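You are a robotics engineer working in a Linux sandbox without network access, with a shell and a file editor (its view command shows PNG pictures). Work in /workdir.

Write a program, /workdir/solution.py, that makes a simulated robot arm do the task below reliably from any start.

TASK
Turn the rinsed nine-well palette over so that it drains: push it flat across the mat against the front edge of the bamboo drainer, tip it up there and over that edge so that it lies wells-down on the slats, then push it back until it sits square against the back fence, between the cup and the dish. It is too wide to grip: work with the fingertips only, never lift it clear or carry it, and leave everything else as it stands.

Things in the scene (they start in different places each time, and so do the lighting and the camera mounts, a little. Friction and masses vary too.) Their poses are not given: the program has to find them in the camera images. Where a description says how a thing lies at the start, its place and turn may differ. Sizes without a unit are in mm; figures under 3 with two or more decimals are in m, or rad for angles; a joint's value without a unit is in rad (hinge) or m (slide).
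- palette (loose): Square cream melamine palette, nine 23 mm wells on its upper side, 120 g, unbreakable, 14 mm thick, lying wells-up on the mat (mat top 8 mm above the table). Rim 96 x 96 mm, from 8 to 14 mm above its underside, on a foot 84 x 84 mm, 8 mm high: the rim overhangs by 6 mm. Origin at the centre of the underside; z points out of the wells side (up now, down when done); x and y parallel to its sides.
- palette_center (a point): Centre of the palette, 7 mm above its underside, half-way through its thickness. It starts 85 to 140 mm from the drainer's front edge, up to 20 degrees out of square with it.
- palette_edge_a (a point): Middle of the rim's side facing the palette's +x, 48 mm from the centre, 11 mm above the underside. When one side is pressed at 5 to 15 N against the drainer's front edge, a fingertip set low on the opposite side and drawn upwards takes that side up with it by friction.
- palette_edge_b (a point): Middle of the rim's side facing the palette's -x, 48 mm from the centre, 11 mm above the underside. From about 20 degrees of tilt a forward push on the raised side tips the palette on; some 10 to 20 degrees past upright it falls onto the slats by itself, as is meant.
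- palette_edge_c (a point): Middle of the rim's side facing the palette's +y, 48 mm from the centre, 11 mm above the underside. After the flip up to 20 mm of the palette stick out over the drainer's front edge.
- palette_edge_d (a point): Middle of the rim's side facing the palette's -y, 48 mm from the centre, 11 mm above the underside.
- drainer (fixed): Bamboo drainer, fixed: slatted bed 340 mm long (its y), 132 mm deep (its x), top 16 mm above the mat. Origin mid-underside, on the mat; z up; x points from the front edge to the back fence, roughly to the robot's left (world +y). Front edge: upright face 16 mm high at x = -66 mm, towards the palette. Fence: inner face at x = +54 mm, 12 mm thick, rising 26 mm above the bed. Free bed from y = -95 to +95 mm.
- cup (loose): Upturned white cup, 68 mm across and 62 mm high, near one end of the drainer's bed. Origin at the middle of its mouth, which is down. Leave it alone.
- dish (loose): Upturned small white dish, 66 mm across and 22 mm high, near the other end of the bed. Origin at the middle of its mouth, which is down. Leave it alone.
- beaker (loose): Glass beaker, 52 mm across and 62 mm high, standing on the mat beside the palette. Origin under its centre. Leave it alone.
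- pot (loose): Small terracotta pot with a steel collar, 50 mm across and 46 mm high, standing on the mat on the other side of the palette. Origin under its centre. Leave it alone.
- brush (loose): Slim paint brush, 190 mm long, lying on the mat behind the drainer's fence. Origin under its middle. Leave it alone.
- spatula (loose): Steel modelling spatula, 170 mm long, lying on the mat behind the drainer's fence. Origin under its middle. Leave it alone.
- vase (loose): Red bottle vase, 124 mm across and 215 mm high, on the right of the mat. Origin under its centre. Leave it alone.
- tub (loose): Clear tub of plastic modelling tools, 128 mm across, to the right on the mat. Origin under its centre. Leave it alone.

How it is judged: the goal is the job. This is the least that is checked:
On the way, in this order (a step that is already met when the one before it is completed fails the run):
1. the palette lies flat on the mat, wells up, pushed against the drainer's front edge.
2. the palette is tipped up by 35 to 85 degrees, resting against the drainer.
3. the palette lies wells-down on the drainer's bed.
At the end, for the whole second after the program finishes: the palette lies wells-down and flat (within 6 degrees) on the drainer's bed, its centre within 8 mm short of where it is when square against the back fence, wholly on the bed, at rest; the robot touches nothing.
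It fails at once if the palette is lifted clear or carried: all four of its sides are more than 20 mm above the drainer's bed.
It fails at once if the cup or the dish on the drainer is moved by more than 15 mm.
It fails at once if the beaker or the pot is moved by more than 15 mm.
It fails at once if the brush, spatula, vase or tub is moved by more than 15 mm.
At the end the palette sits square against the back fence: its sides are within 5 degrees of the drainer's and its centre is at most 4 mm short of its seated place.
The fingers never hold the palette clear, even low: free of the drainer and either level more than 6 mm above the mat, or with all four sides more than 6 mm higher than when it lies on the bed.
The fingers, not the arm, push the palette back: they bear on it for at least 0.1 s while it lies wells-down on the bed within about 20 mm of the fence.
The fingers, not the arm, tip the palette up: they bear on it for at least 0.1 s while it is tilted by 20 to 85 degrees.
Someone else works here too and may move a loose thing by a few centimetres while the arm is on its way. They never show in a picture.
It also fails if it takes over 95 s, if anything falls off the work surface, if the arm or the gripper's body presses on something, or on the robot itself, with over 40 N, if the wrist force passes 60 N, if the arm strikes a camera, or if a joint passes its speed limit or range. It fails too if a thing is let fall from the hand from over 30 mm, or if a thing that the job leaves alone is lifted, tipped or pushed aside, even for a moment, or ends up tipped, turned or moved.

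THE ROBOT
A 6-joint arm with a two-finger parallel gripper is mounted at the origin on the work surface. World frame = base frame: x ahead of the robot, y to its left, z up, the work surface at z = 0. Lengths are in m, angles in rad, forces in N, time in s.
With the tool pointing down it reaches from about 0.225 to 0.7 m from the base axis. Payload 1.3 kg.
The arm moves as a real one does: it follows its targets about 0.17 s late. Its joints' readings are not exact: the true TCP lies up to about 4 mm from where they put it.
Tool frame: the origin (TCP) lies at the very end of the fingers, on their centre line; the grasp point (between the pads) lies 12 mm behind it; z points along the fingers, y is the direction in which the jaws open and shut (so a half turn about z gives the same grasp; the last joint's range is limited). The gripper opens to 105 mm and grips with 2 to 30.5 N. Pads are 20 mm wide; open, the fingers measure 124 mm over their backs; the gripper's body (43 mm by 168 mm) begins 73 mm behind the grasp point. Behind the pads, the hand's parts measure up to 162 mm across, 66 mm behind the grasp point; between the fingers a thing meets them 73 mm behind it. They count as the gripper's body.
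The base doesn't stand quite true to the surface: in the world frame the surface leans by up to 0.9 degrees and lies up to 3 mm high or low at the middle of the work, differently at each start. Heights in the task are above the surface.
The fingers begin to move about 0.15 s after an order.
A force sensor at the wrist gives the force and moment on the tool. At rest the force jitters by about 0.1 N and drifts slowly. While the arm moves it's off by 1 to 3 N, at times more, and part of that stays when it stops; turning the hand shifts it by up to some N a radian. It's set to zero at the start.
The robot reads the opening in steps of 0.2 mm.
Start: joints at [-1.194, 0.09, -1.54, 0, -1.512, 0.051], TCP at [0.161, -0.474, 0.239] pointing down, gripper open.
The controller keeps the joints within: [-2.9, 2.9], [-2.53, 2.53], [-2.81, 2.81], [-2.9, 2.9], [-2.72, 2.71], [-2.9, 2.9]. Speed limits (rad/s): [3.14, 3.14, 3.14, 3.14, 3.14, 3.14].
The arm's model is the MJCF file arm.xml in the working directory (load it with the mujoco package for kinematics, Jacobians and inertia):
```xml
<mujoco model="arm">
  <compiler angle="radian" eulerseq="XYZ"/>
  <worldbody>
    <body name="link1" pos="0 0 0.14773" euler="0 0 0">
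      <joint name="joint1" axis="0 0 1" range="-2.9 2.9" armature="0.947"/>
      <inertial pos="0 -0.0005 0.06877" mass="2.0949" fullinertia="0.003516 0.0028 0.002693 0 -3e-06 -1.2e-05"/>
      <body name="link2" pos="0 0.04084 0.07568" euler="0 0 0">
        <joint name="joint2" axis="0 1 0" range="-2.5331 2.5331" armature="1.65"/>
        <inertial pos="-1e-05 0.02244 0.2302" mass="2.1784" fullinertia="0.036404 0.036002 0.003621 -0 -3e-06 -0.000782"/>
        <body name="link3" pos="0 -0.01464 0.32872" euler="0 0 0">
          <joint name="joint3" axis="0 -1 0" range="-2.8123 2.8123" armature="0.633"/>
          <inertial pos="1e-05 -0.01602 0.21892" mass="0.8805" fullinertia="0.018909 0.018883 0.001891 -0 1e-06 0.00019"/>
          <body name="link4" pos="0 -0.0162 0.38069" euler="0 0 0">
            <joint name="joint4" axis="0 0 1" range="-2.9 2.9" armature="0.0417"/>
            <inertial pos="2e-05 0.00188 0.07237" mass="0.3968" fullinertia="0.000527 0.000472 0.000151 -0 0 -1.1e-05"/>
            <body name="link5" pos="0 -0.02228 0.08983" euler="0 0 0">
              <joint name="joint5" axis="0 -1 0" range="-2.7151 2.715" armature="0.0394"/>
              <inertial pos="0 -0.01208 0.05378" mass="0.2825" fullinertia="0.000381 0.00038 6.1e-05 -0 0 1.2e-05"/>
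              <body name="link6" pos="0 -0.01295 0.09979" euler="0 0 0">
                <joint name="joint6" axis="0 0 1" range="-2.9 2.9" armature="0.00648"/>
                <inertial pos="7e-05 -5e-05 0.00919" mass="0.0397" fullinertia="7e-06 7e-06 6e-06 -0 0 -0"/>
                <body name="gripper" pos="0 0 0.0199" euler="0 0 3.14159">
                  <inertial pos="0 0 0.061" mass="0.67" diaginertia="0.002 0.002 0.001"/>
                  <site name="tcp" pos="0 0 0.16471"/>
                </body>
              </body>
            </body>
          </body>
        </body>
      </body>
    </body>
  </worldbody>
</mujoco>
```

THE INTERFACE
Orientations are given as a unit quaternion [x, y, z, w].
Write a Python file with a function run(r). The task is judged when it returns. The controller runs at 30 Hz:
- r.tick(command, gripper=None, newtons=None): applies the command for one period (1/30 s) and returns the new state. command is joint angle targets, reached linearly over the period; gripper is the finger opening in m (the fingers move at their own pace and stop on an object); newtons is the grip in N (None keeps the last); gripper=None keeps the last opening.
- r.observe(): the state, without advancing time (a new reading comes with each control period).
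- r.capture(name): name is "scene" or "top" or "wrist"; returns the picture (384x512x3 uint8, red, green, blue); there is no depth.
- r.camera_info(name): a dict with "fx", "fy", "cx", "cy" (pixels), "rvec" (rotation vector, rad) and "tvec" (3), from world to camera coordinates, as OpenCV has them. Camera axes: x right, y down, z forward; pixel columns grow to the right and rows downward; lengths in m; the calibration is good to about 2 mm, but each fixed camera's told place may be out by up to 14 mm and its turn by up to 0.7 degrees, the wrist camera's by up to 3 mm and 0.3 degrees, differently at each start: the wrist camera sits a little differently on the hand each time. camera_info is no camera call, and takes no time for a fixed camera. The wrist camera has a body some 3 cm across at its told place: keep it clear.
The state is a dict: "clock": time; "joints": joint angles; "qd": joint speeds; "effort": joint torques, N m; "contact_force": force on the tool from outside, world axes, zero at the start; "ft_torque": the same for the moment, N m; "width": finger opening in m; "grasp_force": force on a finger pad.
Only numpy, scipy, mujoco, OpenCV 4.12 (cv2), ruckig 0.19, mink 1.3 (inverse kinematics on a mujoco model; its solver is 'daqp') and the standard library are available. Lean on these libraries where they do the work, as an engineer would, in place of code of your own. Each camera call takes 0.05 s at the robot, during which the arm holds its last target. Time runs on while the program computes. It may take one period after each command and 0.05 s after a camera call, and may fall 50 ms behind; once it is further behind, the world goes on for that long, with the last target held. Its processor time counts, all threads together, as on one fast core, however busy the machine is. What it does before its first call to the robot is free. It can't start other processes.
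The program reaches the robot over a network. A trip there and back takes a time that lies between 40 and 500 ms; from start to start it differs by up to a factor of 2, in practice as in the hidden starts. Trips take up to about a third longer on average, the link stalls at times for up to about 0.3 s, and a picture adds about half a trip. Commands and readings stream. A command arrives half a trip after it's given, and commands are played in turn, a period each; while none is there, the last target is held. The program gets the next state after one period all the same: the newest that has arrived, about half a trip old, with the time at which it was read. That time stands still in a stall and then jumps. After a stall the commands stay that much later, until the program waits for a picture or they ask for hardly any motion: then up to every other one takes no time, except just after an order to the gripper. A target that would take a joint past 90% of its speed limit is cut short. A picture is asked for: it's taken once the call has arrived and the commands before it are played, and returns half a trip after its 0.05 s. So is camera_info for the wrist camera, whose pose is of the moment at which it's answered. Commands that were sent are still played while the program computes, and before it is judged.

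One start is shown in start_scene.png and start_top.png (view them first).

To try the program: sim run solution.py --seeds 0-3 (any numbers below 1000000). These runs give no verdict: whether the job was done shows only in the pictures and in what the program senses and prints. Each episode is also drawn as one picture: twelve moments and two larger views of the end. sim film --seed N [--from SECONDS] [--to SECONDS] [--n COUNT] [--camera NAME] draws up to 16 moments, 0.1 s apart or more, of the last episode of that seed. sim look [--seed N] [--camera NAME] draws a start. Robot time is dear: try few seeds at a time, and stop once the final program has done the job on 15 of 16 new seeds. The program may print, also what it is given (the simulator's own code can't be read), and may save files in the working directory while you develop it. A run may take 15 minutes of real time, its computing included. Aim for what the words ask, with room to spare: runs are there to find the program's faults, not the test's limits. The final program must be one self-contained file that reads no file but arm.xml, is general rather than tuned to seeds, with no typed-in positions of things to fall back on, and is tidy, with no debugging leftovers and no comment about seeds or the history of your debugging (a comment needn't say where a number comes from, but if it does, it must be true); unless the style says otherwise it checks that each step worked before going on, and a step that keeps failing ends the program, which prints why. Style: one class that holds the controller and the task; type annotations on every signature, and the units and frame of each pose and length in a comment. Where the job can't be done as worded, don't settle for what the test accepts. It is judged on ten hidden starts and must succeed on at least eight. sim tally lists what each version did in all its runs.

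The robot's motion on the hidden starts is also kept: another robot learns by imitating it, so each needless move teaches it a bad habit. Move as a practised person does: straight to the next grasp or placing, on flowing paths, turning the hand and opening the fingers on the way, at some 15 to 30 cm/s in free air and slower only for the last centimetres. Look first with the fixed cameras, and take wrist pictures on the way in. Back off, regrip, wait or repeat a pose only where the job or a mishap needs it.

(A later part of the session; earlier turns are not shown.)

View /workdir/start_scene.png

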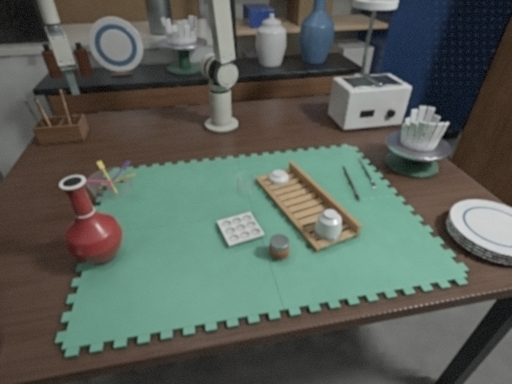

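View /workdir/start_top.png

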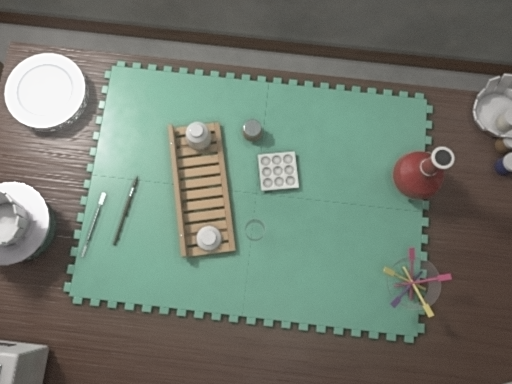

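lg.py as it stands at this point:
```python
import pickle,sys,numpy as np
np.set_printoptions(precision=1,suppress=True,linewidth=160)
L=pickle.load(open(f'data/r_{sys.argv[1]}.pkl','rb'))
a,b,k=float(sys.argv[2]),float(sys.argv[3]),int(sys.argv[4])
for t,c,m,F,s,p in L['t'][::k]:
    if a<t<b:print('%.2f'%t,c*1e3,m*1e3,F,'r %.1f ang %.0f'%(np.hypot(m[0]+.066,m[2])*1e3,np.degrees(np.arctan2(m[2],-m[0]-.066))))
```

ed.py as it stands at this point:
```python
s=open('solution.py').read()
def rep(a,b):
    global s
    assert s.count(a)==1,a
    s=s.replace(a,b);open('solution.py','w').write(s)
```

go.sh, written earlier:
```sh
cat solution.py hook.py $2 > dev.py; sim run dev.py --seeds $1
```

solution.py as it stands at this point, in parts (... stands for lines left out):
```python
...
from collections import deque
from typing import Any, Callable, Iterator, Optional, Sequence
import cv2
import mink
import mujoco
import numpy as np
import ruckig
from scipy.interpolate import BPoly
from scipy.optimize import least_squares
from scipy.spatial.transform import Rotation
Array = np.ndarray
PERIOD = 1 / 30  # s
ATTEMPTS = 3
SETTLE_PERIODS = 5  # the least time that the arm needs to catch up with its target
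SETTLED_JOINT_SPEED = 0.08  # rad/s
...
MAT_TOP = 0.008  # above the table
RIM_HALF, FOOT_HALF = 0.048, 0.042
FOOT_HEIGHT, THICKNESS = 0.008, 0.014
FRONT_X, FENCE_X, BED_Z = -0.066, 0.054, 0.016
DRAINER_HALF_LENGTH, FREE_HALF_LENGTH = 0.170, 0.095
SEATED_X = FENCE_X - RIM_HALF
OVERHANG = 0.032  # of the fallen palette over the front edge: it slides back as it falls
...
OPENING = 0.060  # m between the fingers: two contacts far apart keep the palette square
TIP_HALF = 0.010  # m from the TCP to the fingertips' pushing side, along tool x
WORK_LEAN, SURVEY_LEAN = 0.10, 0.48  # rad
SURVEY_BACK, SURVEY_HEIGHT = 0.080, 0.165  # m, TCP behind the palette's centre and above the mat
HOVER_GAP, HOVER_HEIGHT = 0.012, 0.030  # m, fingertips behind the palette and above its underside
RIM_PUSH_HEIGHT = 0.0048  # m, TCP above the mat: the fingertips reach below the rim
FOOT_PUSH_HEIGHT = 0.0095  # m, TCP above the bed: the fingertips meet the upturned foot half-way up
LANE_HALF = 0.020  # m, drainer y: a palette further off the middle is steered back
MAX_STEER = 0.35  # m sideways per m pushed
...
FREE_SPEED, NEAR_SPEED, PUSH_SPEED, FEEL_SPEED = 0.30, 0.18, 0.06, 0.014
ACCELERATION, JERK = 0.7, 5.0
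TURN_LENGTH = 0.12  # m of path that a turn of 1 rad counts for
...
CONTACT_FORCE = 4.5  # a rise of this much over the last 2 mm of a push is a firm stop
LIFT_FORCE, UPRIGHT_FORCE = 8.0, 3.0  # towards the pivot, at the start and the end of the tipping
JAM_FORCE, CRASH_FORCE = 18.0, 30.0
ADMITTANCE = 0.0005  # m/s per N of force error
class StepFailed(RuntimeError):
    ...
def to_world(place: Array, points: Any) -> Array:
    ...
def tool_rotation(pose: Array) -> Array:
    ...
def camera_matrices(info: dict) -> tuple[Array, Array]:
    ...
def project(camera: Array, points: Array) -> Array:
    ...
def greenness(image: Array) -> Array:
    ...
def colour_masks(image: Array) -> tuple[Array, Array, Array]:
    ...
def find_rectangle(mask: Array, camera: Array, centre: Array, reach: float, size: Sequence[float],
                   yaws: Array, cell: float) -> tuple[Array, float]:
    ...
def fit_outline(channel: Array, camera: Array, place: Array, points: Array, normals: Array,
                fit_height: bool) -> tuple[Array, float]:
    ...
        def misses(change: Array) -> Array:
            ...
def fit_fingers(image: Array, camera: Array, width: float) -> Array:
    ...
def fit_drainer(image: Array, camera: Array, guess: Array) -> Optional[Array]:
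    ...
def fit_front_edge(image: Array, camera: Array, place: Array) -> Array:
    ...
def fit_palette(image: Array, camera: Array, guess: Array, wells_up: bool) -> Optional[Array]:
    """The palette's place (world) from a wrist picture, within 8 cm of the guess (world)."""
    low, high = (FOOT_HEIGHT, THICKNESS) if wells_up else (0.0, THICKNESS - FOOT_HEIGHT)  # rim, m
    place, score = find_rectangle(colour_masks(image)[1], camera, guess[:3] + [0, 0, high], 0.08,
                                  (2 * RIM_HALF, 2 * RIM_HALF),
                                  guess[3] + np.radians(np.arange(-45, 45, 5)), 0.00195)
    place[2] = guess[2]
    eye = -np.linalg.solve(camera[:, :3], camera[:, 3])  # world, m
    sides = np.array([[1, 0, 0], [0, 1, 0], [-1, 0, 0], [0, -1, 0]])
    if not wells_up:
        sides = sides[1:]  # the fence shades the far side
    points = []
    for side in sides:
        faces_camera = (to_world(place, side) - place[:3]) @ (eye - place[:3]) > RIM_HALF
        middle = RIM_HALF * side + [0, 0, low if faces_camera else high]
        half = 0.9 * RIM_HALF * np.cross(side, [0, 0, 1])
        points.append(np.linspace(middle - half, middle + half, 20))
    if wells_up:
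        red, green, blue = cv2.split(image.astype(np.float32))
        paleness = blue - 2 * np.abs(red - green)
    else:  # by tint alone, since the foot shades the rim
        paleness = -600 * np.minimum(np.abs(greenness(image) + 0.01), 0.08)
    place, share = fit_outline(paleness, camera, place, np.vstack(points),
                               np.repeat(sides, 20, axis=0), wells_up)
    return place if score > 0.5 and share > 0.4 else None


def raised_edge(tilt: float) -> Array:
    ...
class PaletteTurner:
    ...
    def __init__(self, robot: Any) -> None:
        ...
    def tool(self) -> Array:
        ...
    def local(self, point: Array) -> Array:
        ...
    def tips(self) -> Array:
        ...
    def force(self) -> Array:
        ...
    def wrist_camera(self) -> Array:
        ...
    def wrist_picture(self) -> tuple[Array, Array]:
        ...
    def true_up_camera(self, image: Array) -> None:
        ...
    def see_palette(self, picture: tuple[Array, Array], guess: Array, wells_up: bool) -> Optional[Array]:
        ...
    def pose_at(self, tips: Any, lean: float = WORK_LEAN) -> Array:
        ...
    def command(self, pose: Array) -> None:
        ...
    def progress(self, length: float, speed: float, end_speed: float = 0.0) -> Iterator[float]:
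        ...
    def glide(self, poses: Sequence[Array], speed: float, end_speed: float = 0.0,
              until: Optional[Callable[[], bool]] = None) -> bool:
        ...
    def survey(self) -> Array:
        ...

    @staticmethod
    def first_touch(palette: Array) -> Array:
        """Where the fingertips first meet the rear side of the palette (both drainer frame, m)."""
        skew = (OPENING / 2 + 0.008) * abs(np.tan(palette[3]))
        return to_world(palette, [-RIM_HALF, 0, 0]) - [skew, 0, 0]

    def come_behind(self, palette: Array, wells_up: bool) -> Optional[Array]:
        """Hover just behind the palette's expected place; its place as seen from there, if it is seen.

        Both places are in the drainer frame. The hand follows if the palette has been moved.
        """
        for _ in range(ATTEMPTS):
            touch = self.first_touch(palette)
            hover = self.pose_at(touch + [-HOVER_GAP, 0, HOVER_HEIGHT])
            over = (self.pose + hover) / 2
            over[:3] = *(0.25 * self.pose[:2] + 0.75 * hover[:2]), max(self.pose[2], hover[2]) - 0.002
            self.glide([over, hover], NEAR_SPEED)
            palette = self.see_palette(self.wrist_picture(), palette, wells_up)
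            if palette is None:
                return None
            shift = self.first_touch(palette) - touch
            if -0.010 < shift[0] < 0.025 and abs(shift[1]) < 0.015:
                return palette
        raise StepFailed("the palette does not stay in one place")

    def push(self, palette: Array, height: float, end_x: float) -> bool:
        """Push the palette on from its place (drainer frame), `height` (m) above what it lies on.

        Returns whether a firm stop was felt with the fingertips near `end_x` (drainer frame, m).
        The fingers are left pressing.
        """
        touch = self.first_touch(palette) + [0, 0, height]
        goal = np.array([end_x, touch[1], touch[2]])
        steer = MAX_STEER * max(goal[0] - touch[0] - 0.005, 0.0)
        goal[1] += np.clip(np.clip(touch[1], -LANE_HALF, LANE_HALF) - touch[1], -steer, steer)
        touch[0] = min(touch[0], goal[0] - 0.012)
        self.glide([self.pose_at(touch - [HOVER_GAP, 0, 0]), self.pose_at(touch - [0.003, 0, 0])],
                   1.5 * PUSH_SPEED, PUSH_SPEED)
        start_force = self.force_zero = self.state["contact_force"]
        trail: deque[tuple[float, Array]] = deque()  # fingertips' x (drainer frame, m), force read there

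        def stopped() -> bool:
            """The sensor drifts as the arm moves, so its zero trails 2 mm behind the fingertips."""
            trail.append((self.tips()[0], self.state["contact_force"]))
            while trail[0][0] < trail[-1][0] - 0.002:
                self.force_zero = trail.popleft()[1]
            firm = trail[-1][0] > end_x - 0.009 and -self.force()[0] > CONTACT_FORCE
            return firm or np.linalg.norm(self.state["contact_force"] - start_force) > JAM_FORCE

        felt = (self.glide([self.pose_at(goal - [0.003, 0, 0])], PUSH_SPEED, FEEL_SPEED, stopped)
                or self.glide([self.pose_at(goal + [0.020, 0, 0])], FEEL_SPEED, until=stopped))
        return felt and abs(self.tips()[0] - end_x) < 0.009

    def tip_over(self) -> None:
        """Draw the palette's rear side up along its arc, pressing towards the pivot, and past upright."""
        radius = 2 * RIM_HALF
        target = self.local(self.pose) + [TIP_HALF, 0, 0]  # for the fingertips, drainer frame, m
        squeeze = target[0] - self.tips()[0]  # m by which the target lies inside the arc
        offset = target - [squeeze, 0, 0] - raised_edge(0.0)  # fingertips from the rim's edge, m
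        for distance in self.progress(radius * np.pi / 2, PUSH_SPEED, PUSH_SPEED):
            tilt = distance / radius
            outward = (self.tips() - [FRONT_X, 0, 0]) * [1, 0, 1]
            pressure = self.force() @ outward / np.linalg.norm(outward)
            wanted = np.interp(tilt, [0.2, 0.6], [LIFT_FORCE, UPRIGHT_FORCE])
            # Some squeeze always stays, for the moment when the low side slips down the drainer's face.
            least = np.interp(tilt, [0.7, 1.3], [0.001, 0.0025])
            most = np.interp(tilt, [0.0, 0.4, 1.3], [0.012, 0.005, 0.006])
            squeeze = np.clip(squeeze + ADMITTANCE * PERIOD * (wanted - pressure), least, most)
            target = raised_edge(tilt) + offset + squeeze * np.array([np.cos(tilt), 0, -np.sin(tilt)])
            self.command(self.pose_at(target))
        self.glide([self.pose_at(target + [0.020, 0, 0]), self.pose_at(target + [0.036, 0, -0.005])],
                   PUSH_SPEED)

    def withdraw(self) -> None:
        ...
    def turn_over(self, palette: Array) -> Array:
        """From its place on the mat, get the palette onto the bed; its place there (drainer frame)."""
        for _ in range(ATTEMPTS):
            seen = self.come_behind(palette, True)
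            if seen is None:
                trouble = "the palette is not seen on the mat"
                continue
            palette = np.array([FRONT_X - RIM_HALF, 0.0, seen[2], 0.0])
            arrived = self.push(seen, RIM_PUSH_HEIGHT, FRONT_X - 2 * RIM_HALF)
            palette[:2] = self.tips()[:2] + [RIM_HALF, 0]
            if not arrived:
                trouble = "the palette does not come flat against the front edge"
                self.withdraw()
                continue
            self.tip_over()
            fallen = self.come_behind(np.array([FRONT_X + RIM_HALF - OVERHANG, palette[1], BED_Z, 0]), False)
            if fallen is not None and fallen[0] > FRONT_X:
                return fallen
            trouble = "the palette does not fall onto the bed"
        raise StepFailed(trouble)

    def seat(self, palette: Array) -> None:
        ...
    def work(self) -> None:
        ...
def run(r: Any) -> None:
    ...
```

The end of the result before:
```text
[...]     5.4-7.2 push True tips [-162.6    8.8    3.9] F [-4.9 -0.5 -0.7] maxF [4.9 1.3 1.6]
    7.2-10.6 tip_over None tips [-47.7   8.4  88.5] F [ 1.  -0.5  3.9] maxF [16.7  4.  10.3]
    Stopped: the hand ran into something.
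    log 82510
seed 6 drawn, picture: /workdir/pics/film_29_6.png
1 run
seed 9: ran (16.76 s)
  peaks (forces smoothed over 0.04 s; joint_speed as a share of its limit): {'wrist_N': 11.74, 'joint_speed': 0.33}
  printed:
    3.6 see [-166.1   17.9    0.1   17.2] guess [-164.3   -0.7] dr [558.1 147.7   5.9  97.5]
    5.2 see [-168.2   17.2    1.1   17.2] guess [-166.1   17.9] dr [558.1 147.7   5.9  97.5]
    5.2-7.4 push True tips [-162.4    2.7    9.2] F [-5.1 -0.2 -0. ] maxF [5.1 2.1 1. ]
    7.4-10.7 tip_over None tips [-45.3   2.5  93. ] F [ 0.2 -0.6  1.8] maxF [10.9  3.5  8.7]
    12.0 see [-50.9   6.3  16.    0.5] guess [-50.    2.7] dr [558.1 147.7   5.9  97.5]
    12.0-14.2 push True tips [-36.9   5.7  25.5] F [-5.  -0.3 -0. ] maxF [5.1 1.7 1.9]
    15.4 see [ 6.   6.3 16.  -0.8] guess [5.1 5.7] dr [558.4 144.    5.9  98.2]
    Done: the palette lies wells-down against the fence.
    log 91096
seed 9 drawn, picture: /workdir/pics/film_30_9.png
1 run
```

```bash
cd /workdir; python lg.py 72415 9.6 12 2; python lg.py 82510 9.8 12 2; sim film --seed 4 --from 10.1 --to 11.2 --n 12 --camera wrist
```

View /workdir/pics/part_3_4.png

```text
9.61 [-82.9   1.4  89.5] [-96.1   0.7  89.7] [-0.6 -0.2 -0.1] r 94.6 ang 71
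9.67 [-79.    1.4  89.8] [-92.9   0.7  90.2] [-0.1 -0.1  1.1] r 94.1 ang 73
9.74 [-75.2   1.4  90. ] [-88.8   0.8  90.4] [-0.7  0.1  1. ] r 93.2 ang 76
9.80 [-71.3   1.4  90. ] [-85.6   1.   90.4] [-1.1 -0.4  0.9] r 92.5 ang 78
9.88 [-67.4   1.4  89.9] [-81.3   1.2  90.3] [-0.8  0.9  0.6] r 91.6 ang 80
9.94 [-63.5   1.4  89.8] [-77.6   1.3  90.3] [-0.6 -0.   1.5] r 91.0 ang 83
10.01 [-59.6   1.4  89.5] [-73.6   1.2  90.7] [-0.8  1.3  2.9] r 91.0 ang 85
10.07 [-55.7   1.4  89.2] [-69.8   1.1  91. ] [-2.   2.8  4.4] r 91.1 ang 88
10.14 [-51.8   1.4  88.7] [-65.8   1.   91.3] [-0.8  2.5  5.9] r 91.3 ang 90
10.21 [-48.    1.4  88. ] [-61.8   1.   91.4] [0.8 1.7 6. ] r 91.5 ang 93
10.28 [-44.1   1.4  87.3] [-57.8   1.   91.3] [-0.2  1.3  4.7] r 91.7 ang 95
10.33 [-40.3   1.4  86.4] [-54.3   0.9  91. ] [-0.1  1.5  4.1] r 91.7 ang 97
10.41 [-37.1   1.4  85.5] [-49.8   0.8  90.2] [0.9 1.8 4.1] r 91.7 ang 100
10.47 [-35.6   1.4  85. ] [-46.3   0.8  89.4] [0.4 0.8 4.6] r 91.5 ang 102
10.54 [-35.3   1.4  85. ] [-42.2   0.9  88.1] [0.9 1.1 4.1] r 91.3 ang 105
10.60 [-35.6   1.4  85. ] [-39.4   1.   87. ] [1.  0.3 3.5] r 91.0 ang 107
10.68 [-37.3   1.4  84.9] [-37.1   1.2  86. ] [1.5 0.4 4.2] r 90.7 ang 109
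10.74 [-41.6   1.4  84.6] [-36.    1.3  85.4] [1.1 0.1 3.6] r 90.5 ang 109
10.81 [-49.    1.4  83.9] [-35.8   1.3  85.3] [1.4 0.2 3.9] r 90.5 ang 109
10.87 [-59.    1.4  82.2] [-35.9   1.2  85.3] [2.2 0.9 4.5] r 90.5 ang 109
10.94 [-70.2   1.4  79.2] [-37.6   0.5  85.6] [ 5.3  3.5 11.2] r 90.2 ang 108
11.01 [-81.2   1.4  74.7] [-41.3   0.2  86.6] [ 7.1  7.7 18. ] r 90.0 ang 106
11.07 [-91.2   1.4  68.5] [-46.4  -0.1  87.8] [ 8.6 11.9 26.6] r 90.0 ang 103
11.14 [-99.5   1.4  61.1] [-55.1  -0.4  89.4] [ 7.1 17.8 39.3] r 90.0 ang 97
9.81 [-70.7   8.6  89.6] [-89.7   8.7  89.5] [-0.2 -1.1  2. ] r 92.6 ang 75
9.93 [-66.7   8.6  89.5] [-83.2   8.4  90.5] [0.6 1.1 3.8] r 92.2 ang 79
9.98 [-62.8   8.6  89.3] [-80.1   8.3  90.9] [0.3 0.7 3.4] r 92.0 ang 81
10.06 [-58.9   8.6  89. ] [-76.7   8.1  91.2] [-0.8  1.6  6.4] r 91.8 ang 83
10.12 [-55.    8.6  88.6] [-73.4   8.   91.5] [-0.6  1.   7.5] r 91.8 ang 85
10.19 [-51.2   8.6  88. ] [-69.7   7.9  91.7] [-0.6  1.9  6.9] r 91.8 ang 88
10.25 [-47.3   8.6  87.3] [-66.3   8.   91.7] [-0.1  0.8  7.1] r 91.7 ang 90
10.32 [-43.5   8.6  86.5] [-61.8   8.1  91.5] [0.4 0.6 5.3] r 91.6 ang 93
10.40 [-39.8   8.6  85.6] [-57.4   8.2  90.9] [0.9 0.8 4.3] r 91.4 ang 95
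10.46 [-37.4   8.6  84.8] [-53.9   8.3  90.3] [ 1.4 -0.2  4.5] r 91.1 ang 98
10.53 [-36.6   8.6  84.6] [-49.6   8.4  89.1] [ 2.4 -0.8  3.6] r 90.6 ang 100
10.59 [-36.6   8.6  84.6] [-46.4   8.5  88. ] [ 0.5 -0.4  3.8] r 90.2 ang 103
10.67 [-37.5   8.6  84.6] [-42.5   8.8  86.4] [ 0.8 -0.5  2.3] r 89.5 ang 105
10.73 [-40.7   8.6  84.4] [-39.9   9.1  85.1] [ 1.3 -0.7  1.1] r 89.0 ang 107
10.79 [-47.    8.6  83.9] [-38.5   9.2  84.3] [ 1.1 -0.5  1.4] r 88.7 ang 108
10.86 [-56.4   8.6  82.6] [-37.9   9.3  83.9] [ 1.5 -0.6  1.8] r 88.5 ang 109
10.93 [-67.7   8.7  79.9] [-37.9   9.1  83.9] [1.8 0.3 2.1] r 88.4 ang 109
11.00 [-79.1   8.7  75.6] [-39.6   8.2  84.2] [4.5 2.4 8.2] r 88.3 ang 107
11.07 [-89.7   8.7  69.6] [-43.1   7.6  85.3] [ 7.5  8.3 15.5] r 88.3 ang 105
11.12 [-98.5   8.8  62.1] [-47.2   7.3  86.5] [ 8.6 11.5 23.6] r 88.5 ang 102
11.19 [-104.6    8.8   54.9] [-55.2   6.9  88.4] [ 9.  18.6 37.1] r 89.0 ang 97
picture: /workdir/pics/part_3_4.png
```

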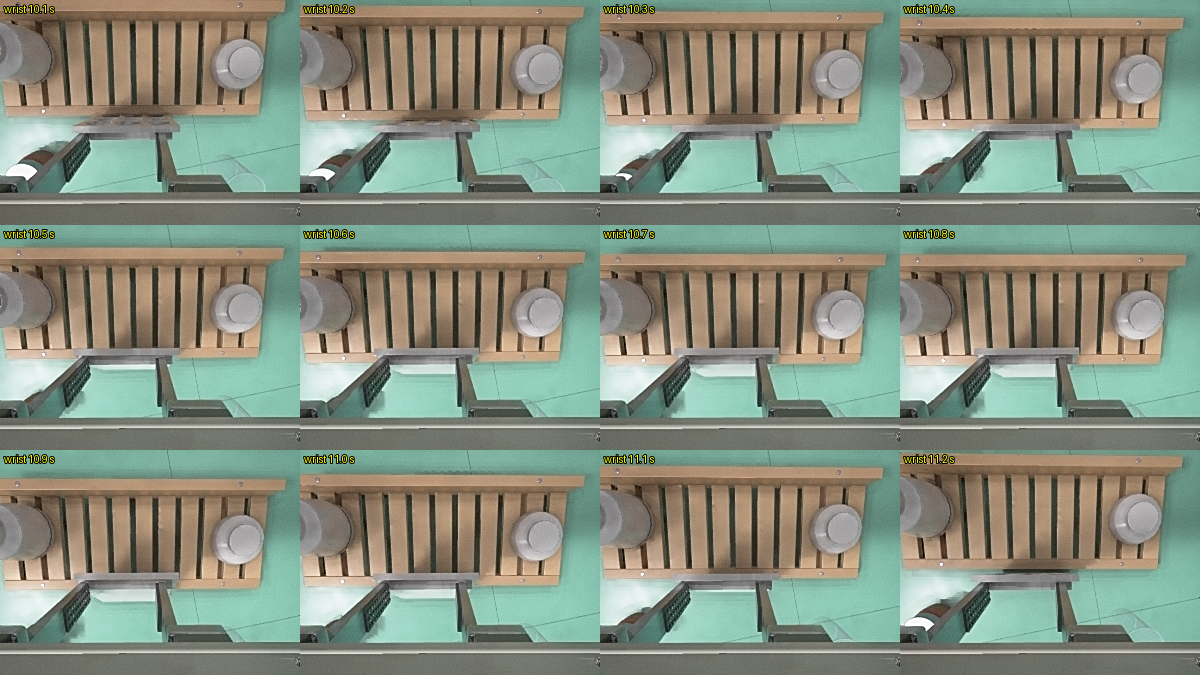

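```bash
cd /workdir; python - <<'E'
from ed import rep
rep("self.glide([self.pose_at(target + [0.020, 0, 0]), self.pose_at(target + [0.036, 0, -0.005])],\n                   PUSH_SPEED)",
"""# Level until the palette is past its balance, then rising so that the fingers do not pin it.
        strokes = [0.030, 0, 0], [0.044, 0, 0], [0.044, 0, 0.010]  # drainer axes, m
        self.glide([self.pose_at(target + stroke) for stroke in strokes], 1.5 * PUSH_SPEED)""")
rep("""        self.glide([self.pose_at(touch - [HOVER_GAP, 0, 0]), self.pose_at(touch - [0.003, 0, 0])],
                   1.5 * PUSH_SPEED, PUSH_SPEED)
""","""        self.run_up(touch)
""")
rep('''    def push(self''','''    def run_up(self, touch: Array) -> None:
        """Swing down behind a point (drainer frame, m), to arrive level and at pushing speed."""
        ahead, _, above = self.tips() - touch
        if ahead > 0:  # over the palette
            offsets, speed = [[-0.030, 0, above], [-0.040, 0, 0], [-0.006, 0, 0]], NEAR_SPEED
        else:
            offsets, speed = [[-HOVER_GAP, 0, 0], [-0.003, 0, 0]], 1.5 * PUSH_SPEED
        self.glide([self.pose_at(touch + offset) for offset in offsets], speed, PUSH_SPEED)

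    def push(self''')
s=open('solution.py').read()
rep(s[s.index("    def come_behind"):s.index("    def run_up")],'''    def come_behind(self, palette: Array) -> Array:
        """Come down just behind the palette's place on the mat; its place as seen from there.

        Both places are in the drainer frame. The hand follows if the palette has been moved.
        """
        for _ in range(ATTEMPTS):
            touch = self.first_touch(palette)
            hover = self.pose_at(touch + [-HOVER_GAP, 0, HOVER_HEIGHT])
            if not np.allclose(hover, self.pose):
                self.glide([hover], FREE_SPEED)
            seen = self.see_palette(self.wrist_picture(), palette, True)
            if seen is None:
                continue
            palette = seen
            shift = self.first_touch(palette) - touch
            if -0.008 < shift[0] < 0.025 and abs(shift[1]) < 0.015:
                return palette
        raise StepFailed("the palette is not seen lying still on the mat")

''')
rep(s[s.index("            seen = self.come_behind(palette, True)"):s.index("        raise StepFailed(trouble)")],'''            palette = self.come_behind(palette)
            arrived = self.push(palette, RIM_PUSH_HEIGHT, FRONT_X - 2 * RIM_HALF)
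            palette = np.r_[self.tips()[:2] + [RIM_HALF, 0], palette[2], 0.0]
            if not arrived:
                trouble = "the palette does not come flat against the front edge"
                self.withdraw()
                continue
            self.tip_over()
            expected = np.array([FRONT_X + RIM_HALF - OVERHANG, palette[1], BED_Z, 0.0])
            for _ in range(ATTEMPTS):
                fallen = self.see_palette(self.wrist_picture(), expected, False)
                if fallen is not None and fallen[0] > FRONT_X:
                    return fallen
            trouble = "the palette does not fall onto the bed"
            # Back over the top, in case it still stands on edge.
            self.glide([self.pose_at(self.tips() + [0, 0, 0.05]),
                        self.pose_at(palette[:3] + [-SURVEY_BACK, 0, 0.12])], NEAR_SPEED)
            palette = self.see_palette(self.wrist_picture(), palette, True)
            if palette is None:
                raise StepFailed("after tipping, the palette lies flat neither on the bed nor on the mat")
''')
rep("return place if score > 0.5 and share > 0.4 else None","return place if score > 0.5 and share > 0.4 and abs(place[2] - guess[2]) < 0.01 else None")
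E
sh go.sh 4; sh go.sh 6
```

```text
seed 4: ran (15.99 s)
  peaks (forces smoothed over 0.04 s; joint_speed as a share of its limit): {'wrist_N': 17.81, 'joint_speed': 0.31}
  printed:
    3.2 see [-171.8   -8.3   -0.6  -12.7] guess [-170.6   -2. ] dr [523.5 184.4   9.9  77.9]
    4.8 see [-173.5   -9.2    0.2  -12.9] guess [-171.8   -8.3] dr [523.5 184.4   9.9  77.9]
    4.8-7.0 push True tips [-161.4    1.5    4.9] F [-5.3  0.5  2. ] maxF [5.3 1.9 2. ]
    7.0-10.4 tip_over None tips [-34.5   2.1  92.3] F [ 0.5 -0.1 -0.4] maxF [15.6  3.8  8.9]
    10.7 see [-50.1  -1.3  16.    1. ] guess [-50.    1.5] dr [523.5 184.4   9.9  77.9]
    10.7-13.6 push True tips [-36.1  -2.3  25.4] F [-5.4  0.2  1.5] maxF [5.4 3.5 1.7]
    14.7 see [ 6.  -2.4 16.  -0.1] guess [ 5.9 -2.3] dr [522.9 181.2   9.9  78.3]
    Done: the palette lies wells-down against the fence.
    log 72415
seed 4 drawn, picture: /workdir/pics/film_31_4.png
1 run
seed 6: ran (16.49 s)
  peaks (forces smoothed over 0.04 s; joint_speed as a share of its limit): {'wrist_N': 19.99, 'joint_speed': 0.3}
  printed:
    3.7 see [-152.4    4.    -0.8   -6.3] guess [-158.     1.5] dr [521.6 215.2   9.4  86. ]
    5.2 see [-154.4    3.2   -0.4   -6.4] guess [-152.4    4. ] dr [521.6 215.2   9.4  86. ]
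    5.2-7.1 push True tips [-162.6    8.8    4. ] F [-6.   0.2 -0.7] maxF [6.  1.2 1.9]
    7.1-10.4 tip_over None tips [-38.8   9.2  90.6] F [ 0.4  0.9 -1.1] maxF [17.   4.9 11.5]
    10.8 see [-51.5   6.7  16.    0.7] guess [-50.    8.8] dr [521.6 215.2   9.4  86. ]
    10.8-13.8 push True tips [-37.7   5.8  25.5] F [-5.  -0.6  1.8] maxF [5.  2.  2.4]
    15.1 see [ 5.8  5.  16.  -0.4] guess [4.3 5.8] dr [521.3 210.8   9.4  86.8]
    Done: the palette lies wells-down against the fence.
    log 82510
seed 6 drawn, picture: /workdir/pics/film_32_6.png
1 run
```

```bash
cd /workdir; python - <<'E'
from ed import rep
rep("""            self.tip_over()
""","""            if abs(palette[1]) + RIM_HALF > FREE_HALF_LENGTH:
                raise StepFailed("the palette is so far to one side that it would fall on the cup or dish")
            self.tip_over()
""")
E
echo "LANE_HALF=-0.02" > lane.py; sh go.sh 9 lane.py; sh go.sh 5 drop.py; python lg.py 82510 10.2 13.2 3; sed -n 20,62p solution.py; sed -n '/^class PaletteTurner/,$p' solution.py
```

```text
seed 9: ran (16.67 s)
  peaks (forces smoothed over 0.04 s; joint_speed as a share of its limit): {'wrist_N': 13.91, 'joint_speed': 0.33}
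  printed:
    3.6 see [-166.1   17.9    0.1   17.2] guess [-164.3   -0.7] dr [558.1 147.7   5.9  97.5]
    5.1 see [-168.2   17.     2.    17.1] guess [-166.1   17.9] dr [558.1 147.7   5.9  97.5]
    5.1-7.4 push True tips [-161.9  -17.9    6.3] F [-4.5  2.4  1. ] maxF [4.5 2.4 1.2]
    7.4-10.7 tip_over None tips [-37.9 -17.1  90.6] F [ 2.3 -1.7 -0. ] maxF [11.   3.9  5.9]
    11.2 see [-50.2  -2.1  16.    0.4] guess [-50.  -17.9] dr [558.1 147.7   5.9  97.5]
    11.2-14.2 push True tips [-36.6 -20.2  25.7] F [-5.1 -0.5  0. ] maxF [5.1 1.7 2.4]
    15.3 see [  6.  -16.7  16.   -0.6] guess [  5.4 -20.2] dr [558.4 144.1   5.9  98.2]
    Done: the palette lies wells-down against the fence.
    log 91096
seed 9 drawn, picture: /workdir/pics/film_33_9.png
1 run
seed 5: ran (24.49 s)
  peaks (forces smoothed over 0.04 s; joint_speed as a share of its limit): {'wrist_N': 18.41, 'joint_speed': 0.32}
  printed:
    3.5 see [-202.9   -9.1   -2.4  -17.5] guess [-206.1   -9.7] dr [632.6 152.9   6.7  83. ]
    5.1 see [-204.5   -9.9   -1.9  -17.5] guess [-202.9   -9.1] dr [632.6 152.9   6.7  83. ]
    5.1-7.9 push True tips [-162.3    5.1    3. ] F [-5.5 -1.1 -1.7] maxF [5.1 2.5 1.8]
    10.2 see None guess [-50.    5.1] dr [632.6 152.9   6.7  83. ]
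    10.5 see None guess [-50.    5.1] dr [632.6 152.9   6.7  83. ]
    10.9 see None guess [-50.    5.1] dr [632.6 152.9   6.7  83. ]
    12.7 see [-125.2    1.3    0.2    0.6] guess [-114.3    5.1] dr [632.6 152.9   6.7  83. ]
    13.9 see [-124.3    0.7   -0.5    0.6] guess [-125.2    1.3] dr [632.6 152.9   6.7  83. ]
    13.9-15.4 push True tips [-162.4    0.7    3.8] F [-7.3 -0.6  0.8] maxF [7.2 1.  1.1]
    15.4-18.7 tip_over None tips [-42.5   0.6  89.5] F [ 0.5 -0.  -1. ] maxF [15.2  3.7  8.8]
    19.1 see [-49.7  -0.9  16.    1.2] guess [-50.    0.7] dr [632.6 152.9   6.7  83. ]
    19.1-22.0 push True tips [-37.2  -2.2  25.7] F [-5.4  0.   1.5] maxF [5.4 1.6 2.2]
    23.1 see [ 5.8 -2.9 16.  -0.7] guess [ 4.8 -2.2] dr [632.2 148.6   6.7  83.8]
    Done: the palette lies wells-down against the fence.
    log 62151
seed 5 drawn, picture: /workdir/pics/film_34_5.png
1 run
10.28 [-28.8   8.5  97.7] [-50.9   8.7  90.4] [ 0.3 -0.   0.4] r 91.6 ang 100
10.39 [-28.6   8.5  99.6] [-41.5   9.1  89.9] [ 0.2  1.1 -1.6] r 93.2 ang 105
10.49 [-28.6   8.5  99.7] [-34.2   9.1  92.9] [ 2.   0.8 -0.4] r 98.2 ang 109
10.58 [-28.6   8.5  99.7] [-30.5   8.6  96.5] [0.  0.  0.4] r 102.8 ang 110
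10.93 [-29.4   8.5  99.7] [-28.9   8.7  98.7] [ 0.3  0.5 -0. ] r 105.5 ang 111
11.03 [-35.    8.4  99.5] [-28.8   8.7  98.8] [0.4 0.6 0. ] r 105.5 ang 111
11.12 [-47.4   8.1  98.6] [-28.8   8.7  98.8] [0.4 0.4 0. ] r 105.5 ang 111
11.22 [-64.4   7.7  95.7] [-29.9   8.3  98.9] [ 0.8  0.3 -0.3] r 105.3 ang 110
11.32 [-81.5   7.3  90.5] [-37.2   7.3  99.6] [1.2 0.3 0.2] r 103.7 ang 106
11.43 [-97.5   7.   82.5] [-50.9   7.3  98. ] [ 1.2  1.3 -0.3] r 99.2 ang 99
11.53 [-111.3    6.6   71.1] [-68.    7.   94.3] [ 1.2 -0.2  2.4] r 94.3 ang 89
11.63 [-121.     6.4   56.1] [-84.1   6.6  88.7] [-0.3 -0.6  0.4] r 90.5 ang 78
11.72 [-123.     6.2   38.9] [-98.1   6.1  81.2] [ 1.  -1.1 -0. ] r 87.3 ang 68
11.83 [-115.4    6.2   27.9] [-111.5    4.9   71. ] [-1.1 -1.7  1. ] r 84.3 ang 57
11.92 [-107.9    6.2   25.6] [-118.1    4.7   58.8] [-0.6 -1.3  0.8] r 78.6 ang 48
12.03 [-102.     6.2   25.5] [-119.7    5.4   42.1] [ 1.7  0.  -0.6] r 68.2 ang 38
12.13 [-96.    6.2  25.5] [-115.     5.8   31.5] [ 0.2 -0.5  0.6] r 58.2 ang 33
12.22 [-90.1   6.2  25.5] [-109.1    6.8   27.1] [ 0.8  0.5 -0.2] r 50.9 ang 32
12.22 [-84.1   6.2  25.5] [-109.1    6.8   27.1] [ 0.2  0.2 -0.1] r 50.9 ang 32
12.43 [-78.2   6.2  25.5] [-96.7   7.7  24.5] [-0.1  0.6  0.1] r 39.3 ang 39
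12.53 [-72.2   6.2  25.5] [-93.2   7.   25. ] [-0.1 -0.9 -0.4] r 37.0 ang 43
12.62 [-66.3   6.2  25.5] [-89.6   6.7  25.2] [-2.  -0.5  0.1] r 34.5 ang 47
12.73 [-60.3   6.2  25.5] [-84.1   6.5  25.2] [ 0.   0.9 -1.2] r 31.1 ang 54
12.82 [-54.4   6.2  25.5] [-78.8   6.4  25.3] [ 1.  -0.2 -0. ] r 28.3 ang 63
12.93 [-48.5   6.2  25.5] [-72.3   6.4  25.3] [-0.2 -1.1  0.6] r 26.1 ang 76
13.03 [-42.7   6.2  25.5] [-66.3   6.3  25.3] [-0.7  0.1 -1.7] r 25.3 ang 89
13.13 [-39.5   6.2  25.5] [-60.4   6.2  25.4] [ 1.5 -1.4  1.2] r 26.0 ang 102
from scipy.optimize import least_squares
from scipy.spatial.transform import Rotation

Array = np.ndarray

PERIOD = 1 / 30  # s
ATTEMPTS = 3
SETTLE_PERIODS = 5  # the least time that the arm needs to catch up with its target
SETTLED_JOINT_SPEED = 0.08  # rad/s

# The things, m. Palette sizes are in its own frame, the drainer's in the drainer frame.
MAT_TOP = 0.008  # above the table
RIM_HALF, FOOT_HALF = 0.048, 0.042
FOOT_HEIGHT, THICKNESS = 0.008, 0.014
FRONT_X, FENCE_X, BED_Z = -0.066, 0.054, 0.016
DRAINER_HALF_LENGTH, FREE_HALF_LENGTH = 0.170, 0.095
SEATED_X = FENCE_X - RIM_HALF
OVERHANG = 0.032  # of the fallen palette over the front edge: it slides back as it falls

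# The hand.
OPENING = 0.060  # m between the fingers: two contacts far apart keep the palette square
TIP_HALF = 0.010  # m from the TCP to the fingertips' pushing side, along tool x
WORK_LEAN, SURVEY_LEAN = 0.10, 0.48  # rad
SURVEY_BACK, SURVEY_HEIGHT = 0.080, 0.165  # m, TCP behind the palette's centre and above the mat
HOVER_GAP, HOVER_HEIGHT = 0.012, 0.030  # m, fingertips behind the palette and above its underside
RIM_PUSH_HEIGHT = 0.0048  # m, TCP above the mat: the fingertips reach below the rim
FOOT_PUSH_HEIGHT = 0.0095  # m, TCP above the bed: the fingertips meet the upturned foot half-way up
LANE_HALF = 0.020  # m, drainer y: a palette further off the middle is steered back
MAX_STEER = 0.35  # m sideways per m pushed

# Speeds in m/s, acceleration in m/s^2, jerk in m/s^3, all along the TCP's path.
FREE_SPEED, NEAR_SPEED, PUSH_SPEED, FEEL_SPEED = 0.30, 0.18, 0.06, 0.014
ACCELERATION, JERK = 0.7, 5.0
TURN_LENGTH = 0.12  # m of path that a turn of 1 rad counts for

# Forces, N.
CONTACT_FORCE = 4.5  # a rise of this much over the last 2 mm of a push is a firm stop
LIFT_FORCE, UPRIGHT_FORCE = 8.0, 3.0  # towards the pivot, at the start and the end of the tipping
JAM_FORCE, CRASH_FORCE = 18.0, 30.0
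ADMITTANCE = 0.0005  # m/s per N of force error


class StepFailed(RuntimeError):
class PaletteTurner:
    """The arm's controller and the steps of the job."""

    def __init__(self, robot: Any) -> None:
        cv2.setNumThreads(1)
        model = mujoco.MjModel.from_xml_path("arm.xml")
        self.commanded, self.measured = mink.Configuration(model), mink.Configuration(model)
        self.ik_task = mink.FrameTask("tcp", "site", position_cost=1.0, orientation_cost=0.3)
        self.ik_limits = [mink.ConfigurationLimit(model)]
        self.robot = robot
        self.lens, world_to_camera = camera_matrices(robot.camera_info("wrist"))
        self.state = robot.observe()
        self.commanded.update(self.state["joints"])
        tool = self.tool()
        self.tool_to_camera = world_to_camera @ tool  # 4x4, m
        self.pose = np.r_[tool[:3, 3], np.arctan2(tool[1, 0], tool[0, 0]), 0.0]  # last target, world
        self.speed = 0.0  # m/s along the path at the last target
        self.force_zero = np.zeros(3)  # N, world axes
        self.drainer = np.zeros(4)  # place, world; set by survey()

    # Sensing

    def tool(self) -> Array:
        """The 4x4 transform from tool to world (m), by the joints' readings."""
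        self.measured.update(self.state["joints"])
        return self.measured.get_transform_frame_to_world("tcp", "site").as_matrix()

    def local(self, point: Array) -> Array:
        """A world point (m) -> drainer frame."""
        return to_world(np.r_[0, 0, 0, -self.drainer[3]], point[:3] - self.drainer[:3])

    def tips(self) -> Array:
        """The measured middle of the fingertips' pushing side (drainer frame, m)."""
        return self.local(self.tool()[:3, 3]) + [TIP_HALF, 0, 0]

    def force(self) -> Array:
        """The force on the tool (N, drainer axes) since the sensor was last zeroed."""
        return to_world(np.r_[0, 0, 0, -self.drainer[3]], self.state["contact_force"] - self.force_zero)

    def wrist_camera(self) -> Array:
        """The wrist camera's 3x4 matrix (world, m -> pixels)."""
        return self.lens @ (self.tool_to_camera @ np.linalg.inv(self.tool()))[:3]

    def wrist_picture(self) -> tuple[Array, Array]:
        """A wrist picture and its 3x4 camera matrix (world, m -> pixels)."""
        for waited in range(1, 30):
            self.command(self.pose)
            if waited >= SETTLE_PERIODS and np.abs(self.state["qd"]).max() < SETTLED_JOINT_SPEED:
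                break
        image = self.robot.capture("wrist")
        self.state = self.robot.observe()
        return image, self.wrist_camera()

    def true_up_camera(self, image: Array) -> None:
        """Correct the wrist camera's seat on the hand by where its picture shows the fingertips."""
        shift = fit_fingers(image, self.lens @ self.tool_to_camera[:3], self.state["width"])
        self.tool_to_camera[:3, 3] += self.tool_to_camera[:3, :3] @ shift

    def see_palette(self, picture: tuple[Array, Array], guess: Array, wells_up: bool) -> Optional[Array]:
        """The palette's place near a guessed one (both drainer frame), its yaw within 45 degrees."""
        place = fit_palette(*picture, np.r_[to_world(self.drainer, guess[:3]), self.drainer[3]], wells_up)
        if place is None:
            return None
        return np.r_[self.local(place), (place[3] - self.drainer[3] + np.pi / 4) % (np.pi / 2) - np.pi / 4]

    # Motion

    def pose_at(self, tips: Any, lean: float = WORK_LEAN) -> Array:
        """The pose (world), facing the fence, that puts the fingertips at a point (drainer frame, m)."""
        return np.r_[to_world(self.drainer, np.subtract(tips, [TIP_HALF, 0, 0])), self.drainer[3], lean]

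    def command(self, pose: Array) -> None:
        """Drive towards a pose (world) for one period."""
        self.ik_task.set_target(mink.SE3.from_rotation_and_translation(
            mink.SO3.from_matrix(tool_rotation(pose)), pose[:3]))
        for _ in range(2):
            step = mink.solve_ik(self.commanded, [self.ik_task], 1.0, "daqp", damping=1e-6,
                                 limits=self.ik_limits)
            self.commanded.integrate_inplace(step, 1.0)
        if np.linalg.norm(self.ik_task.compute_error(self.commanded)[:3]) > 0.002:
            raise StepFailed("the work is out of the arm's reach")
        self.pose = pose
        self.state = self.robot.tick(self.commanded.q, OPENING, 30.0)

    def progress(self, length: float, speed: float, end_speed: float = 0.0) -> Iterator[float]:
        """The distance (m) covered after each period of a jerk-limited run along a path."""
        plan, trajectory = ruckig.InputParameter(1), ruckig.Trajectory(1)
        plan.current_position, plan.current_velocity = [0.0], [self.speed]
        plan.target_position, plan.target_velocity = [length], [end_speed]
        plan.max_velocity, plan.max_acceleration, plan.max_jerk = [speed], [ACCELERATION], [JERK]
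        ruckig.Ruckig(1).calculate(plan, trajectory)
        periods = max(1, round(trajectory.duration / PERIOD))
        for time in np.linspace(0, trajectory.duration, periods + 1)[1:]:
            (distance,), (self.speed,), _ = trajectory.at_time(time)
            yield distance

    def glide(self, poses: Sequence[Array], speed: float, end_speed: float = 0.0,
              until: Optional[Callable[[], bool]] = None) -> bool:
        """Follow the Bezier curve with these control poses (world); True if `until` cut it short."""
        curve = BPoly(np.array([self.pose, *poses])[:, None], [0, 1])
        knots = np.linspace(0, 1, 200)
        steps = np.diff(curve(knots), axis=0) * [1, 1, 1, TURN_LENGTH, TURN_LENGTH]
        lengths = np.r_[0, np.cumsum(np.linalg.norm(steps, axis=1))]
        start_force = self.state["contact_force"]
        for distance in self.progress(lengths[-1], speed, end_speed):
            self.command(curve(np.interp(distance, lengths, knots)))
            if until is not None and until():
                self.speed = 0.0
                return True
            if np.linalg.norm(self.state["contact_force"]) > np.linalg.norm(start_force) + CRASH_FORCE:
                self.robot.tick(self.state["joints"])  # stops pressing
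                raise StepFailed("the hand ran into something")
        return False

    # The job

    def survey(self) -> Array:
        """Find both things from above, then closely on the way in; the palette's place (drainer frame)."""
        image = self.robot.capture("top")
        lens, world_to_camera = camera_matrices(self.robot.camera_info("top"))
        camera = lens @ world_to_camera[:3]
        green, white, tan = colour_masks(image)
        outlines, _ = cv2.findContours(green.astype(np.uint8), cv2.RETR_EXTERNAL, cv2.CHAIN_APPROX_SIMPLE)
        hull = cv2.convexHull(max(outlines, key=cv2.contourArea))
        mat = cv2.fillConvexPoly(np.zeros(green.shape, np.uint8), hull, 1) > 0
        plane = np.c_[camera[:, :2], camera[:, 2] * (MAT_TOP + THICKNESS) + camera[:, 3]]
        middle = np.linalg.solve(plane, np.r_[cv2.minAreaRect(hull)[0], 1])
        middle = np.r_[middle[:2] / middle[2], MAT_TOP + THICKNESS]  # world, m
        self.drainer, drainer_score = find_rectangle(
            tan & mat, camera, middle, 0.3, (-2 * FRONT_X, 2 * DRAINER_HALF_LENGTH),
            np.radians(np.arange(54, 127, 2)), 0.004)
        palette, palette_score = find_rectangle(
            white & mat, camera, to_world(self.drainer, [FRONT_X - 0.11, 0, 0]), 0.12,
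            (2 * RIM_HALF, 2 * RIM_HALF), np.radians(np.arange(0, 90, 6)), 0.0038)
        if min(drainer_score, palette_score) < 0.45:
            raise StepFailed("the top camera does not show both the drainer and the palette")
        self.drainer[2] = palette[2] = MAT_TOP

        view = self.pose_at(self.local(palette) + [-SURVEY_BACK, 0, SURVEY_HEIGHT], SURVEY_LEAN)
        over = self.pose + 0.8 * (view - self.pose)
        over[2] = self.pose[2] + 0.03  # stays high past the tub and the vase
        self.glide([over, view], FREE_SPEED)
        for _ in range(ATTEMPTS):
            image, _ = self.wrist_picture()
            self.true_up_camera(image)
            picture = image, self.wrist_camera()
            drainer = fit_drainer(*picture, self.drainer)
            if drainer is not None:
                self.drainer = drainer
                seen = self.see_palette(picture, self.local(palette) * [1, 1, 0], True)
                if seen is not None:
                    return seen
        raise StepFailed("the wrist camera does not show both the drainer and the palette")

    @staticmethod
    def first_touch(palette: Array) -> Array:
        """Where the fingertips first meet the rear side of the palette (both drainer frame, m)."""
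        skew = (OPENING / 2 + 0.008) * abs(np.tan(palette[3]))
        return to_world(palette, [-RIM_HALF, 0, 0]) - [skew, 0, 0]

    def come_behind(self, palette: Array) -> Array:
        """Come down just behind the palette's place on the mat; its place as seen from there.

        Both places are in the drainer frame. The hand follows if the palette has been moved.
        """
        for _ in range(ATTEMPTS):
            touch = self.first_touch(palette)
            hover = self.pose_at(touch + [-HOVER_GAP, 0, HOVER_HEIGHT])
            if not np.allclose(hover, self.pose):
                self.glide([hover], FREE_SPEED)
            seen = self.see_palette(self.wrist_picture(), palette, True)
            if seen is None:
                continue
            palette = seen
            shift = self.first_touch(palette) - touch
            if -0.008 < shift[0] < 0.025 and abs(shift[1]) < 0.015:
                return palette
        raise StepFailed("the palette is not seen lying still on the mat")

    def run_up(self, touch: Array) -> None:
        """Swing down behind a point (drainer frame, m), to arrive level and at pushing speed."""
        ahead, _, above = self.tips() - touch
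        if ahead > 0:  # over the palette
            offsets, speed = [[-0.030, 0, above], [-0.040, 0, 0], [-0.006, 0, 0]], NEAR_SPEED
        else:
            offsets, speed = [[-HOVER_GAP, 0, 0], [-0.003, 0, 0]], 1.5 * PUSH_SPEED
        self.glide([self.pose_at(touch + offset) for offset in offsets], speed, PUSH_SPEED)

    def push(self, palette: Array, height: float, end_x: float) -> bool:
        """Push the palette on from its place (drainer frame), `height` (m) above what it lies on.

        Returns whether a firm stop was felt with the fingertips near `end_x` (drainer frame, m).
        The fingers are left pressing.
        """
        touch = self.first_touch(palette) + [0, 0, height]
        goal = np.array([end_x, touch[1], touch[2]])
        steer = MAX_STEER * max(goal[0] - touch[0] - 0.005, 0.0)
        goal[1] += np.clip(np.clip(touch[1], -LANE_HALF, LANE_HALF) - touch[1], -steer, steer)
        touch[0] = min(touch[0], goal[0] - 0.012)
        self.run_up(touch)
        start_force = self.force_zero = self.state["contact_force"]
        trail: deque[tuple[float, Array]] = deque()  # fingertips' x (drainer frame, m), force read there

        def stopped() -> bool:
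            """The sensor drifts as the arm moves, so its zero trails 2 mm behind the fingertips."""
            trail.append((self.tips()[0], self.state["contact_force"]))
            while trail[0][0] < trail[-1][0] - 0.002:
                self.force_zero = trail.popleft()[1]
            firm = trail[-1][0] > end_x - 0.009 and -self.force()[0] > CONTACT_FORCE
            return firm or np.linalg.norm(self.state["contact_force"] - start_force) > JAM_FORCE

        felt = (self.glide([self.pose_at(goal - [0.003, 0, 0])], PUSH_SPEED, FEEL_SPEED, stopped)
                or self.glide([self.pose_at(goal + [0.020, 0, 0])], FEEL_SPEED, until=stopped))
        return felt and abs(self.tips()[0] - end_x) < 0.009

    def tip_over(self) -> None:
        """Draw the palette's rear side up along its arc, pressing towards the pivot, and past upright."""
        radius = 2 * RIM_HALF
        target = self.local(self.pose) + [TIP_HALF, 0, 0]  # for the fingertips, drainer frame, m
        squeeze = target[0] - self.tips()[0]  # m by which the target lies inside the arc
        offset = target - [squeeze, 0, 0] - raised_edge(0.0)  # fingertips from the rim's edge, m
        for distance in self.progress(radius * np.pi / 2, PUSH_SPEED, PUSH_SPEED):
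            tilt = distance / radius
            outward = (self.tips() - [FRONT_X, 0, 0]) * [1, 0, 1]
            pressure = self.force() @ outward / np.linalg.norm(outward)
            wanted = np.interp(tilt, [0.2, 0.6], [LIFT_FORCE, UPRIGHT_FORCE])
            # Some squeeze always stays, for the moment when the low side slips down the drainer's face.
            least = np.interp(tilt, [0.7, 1.3], [0.001, 0.0025])
            most = np.interp(tilt, [0.0, 0.4, 1.3], [0.012, 0.005, 0.006])
            squeeze = np.clip(squeeze + ADMITTANCE * PERIOD * (wanted - pressure), least, most)
            target = raised_edge(tilt) + offset + squeeze * np.array([np.cos(tilt), 0, -np.sin(tilt)])
            self.command(self.pose_at(target))
        # Level until the palette is past its balance, then rising so that the fingers do not pin it.
        strokes = [0.030, 0, 0], [0.044, 0, 0], [0.044, 0, 0.010]  # drainer axes, m
        self.glide([self.pose_at(target + stroke) for stroke in strokes], 1.5 * PUSH_SPEED)

    def withdraw(self) -> None:
        """Take the fingertips back off the palette and up."""
        tips = self.tips()
        self.glide([self.pose_at(tips + [-0.015, 0, 0]), self.pose_at(tips + [-HOVER_GAP, 0, 0.05])],
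                   NEAR_SPEED)

    def turn_over(self, palette: Array) -> Array:
        """From its place on the mat, get the palette onto the bed; its place there (drainer frame)."""
        for _ in range(ATTEMPTS):
            palette = self.come_behind(palette)
            arrived = self.push(palette, RIM_PUSH_HEIGHT, FRONT_X - 2 * RIM_HALF)
            palette = np.r_[self.tips()[:2] + [RIM_HALF, 0], palette[2], 0.0]
            if not arrived:
                trouble = "the palette does not come flat against the front edge"
                self.withdraw()
                continue
            if abs(palette[1]) + RIM_HALF > FREE_HALF_LENGTH:
                raise StepFailed("the palette is so far to one side that it would fall on the cup or dish")
            self.tip_over()
            expected = np.array([FRONT_X + RIM_HALF - OVERHANG, palette[1], BED_Z, 0.0])
            for _ in range(ATTEMPTS):
                fallen = self.see_palette(self.wrist_picture(), expected, False)
                if fallen is not None and fallen[0] > FRONT_X:
                    return fallen
            trouble = "the palette does not fall onto the bed"
            # Back over the top, in case it still stands on edge.
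            self.glide([self.pose_at(self.tips() + [0, 0, 0.05]),
                        self.pose_at(palette[:3] + [-SURVEY_BACK, 0, 0.12])], NEAR_SPEED)
            palette = self.see_palette(self.wrist_picture(), palette, True)
            if palette is None:
                raise StepFailed("after tipping, the palette lies flat neither on the bed nor on the mat")
        raise StepFailed(trouble)

    def seat(self, palette: Array) -> None:
        """From its place on the bed (drainer frame), push the palette square against the fence."""
        for _ in range(ATTEMPTS):
            arrived = self.push(palette, FOOT_PUSH_HEIGHT, SEATED_X - FOOT_HALF)
            expected = np.r_[self.tips()[:2] + [FOOT_HALF, 0], BED_Z, 0.0]
            self.withdraw()
            picture = self.wrist_picture()
            self.drainer = fit_front_edge(*picture, self.drainer)
            palette = self.see_palette(picture, expected, False)
            if palette is None:
                raise StepFailed("the palette is not seen lying on the bed")
            if arrived and palette[0] > SEATED_X - 0.002 and abs(palette[3]) < np.radians(2.5):
                return
        raise StepFailed("the palette does not come square against the fence")

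    def work(self) -> None:
        """Do the whole job."""
        self.seat(self.turn_over(self.survey()))


def run(r: Any) -> None:
    """Entry point."""
    try:
        PaletteTurner(r).work()
        print("Done: the palette lies wells-down against the fence.")
    except StepFailed as failure:
        print(f"Stopped: {failure}.")
```

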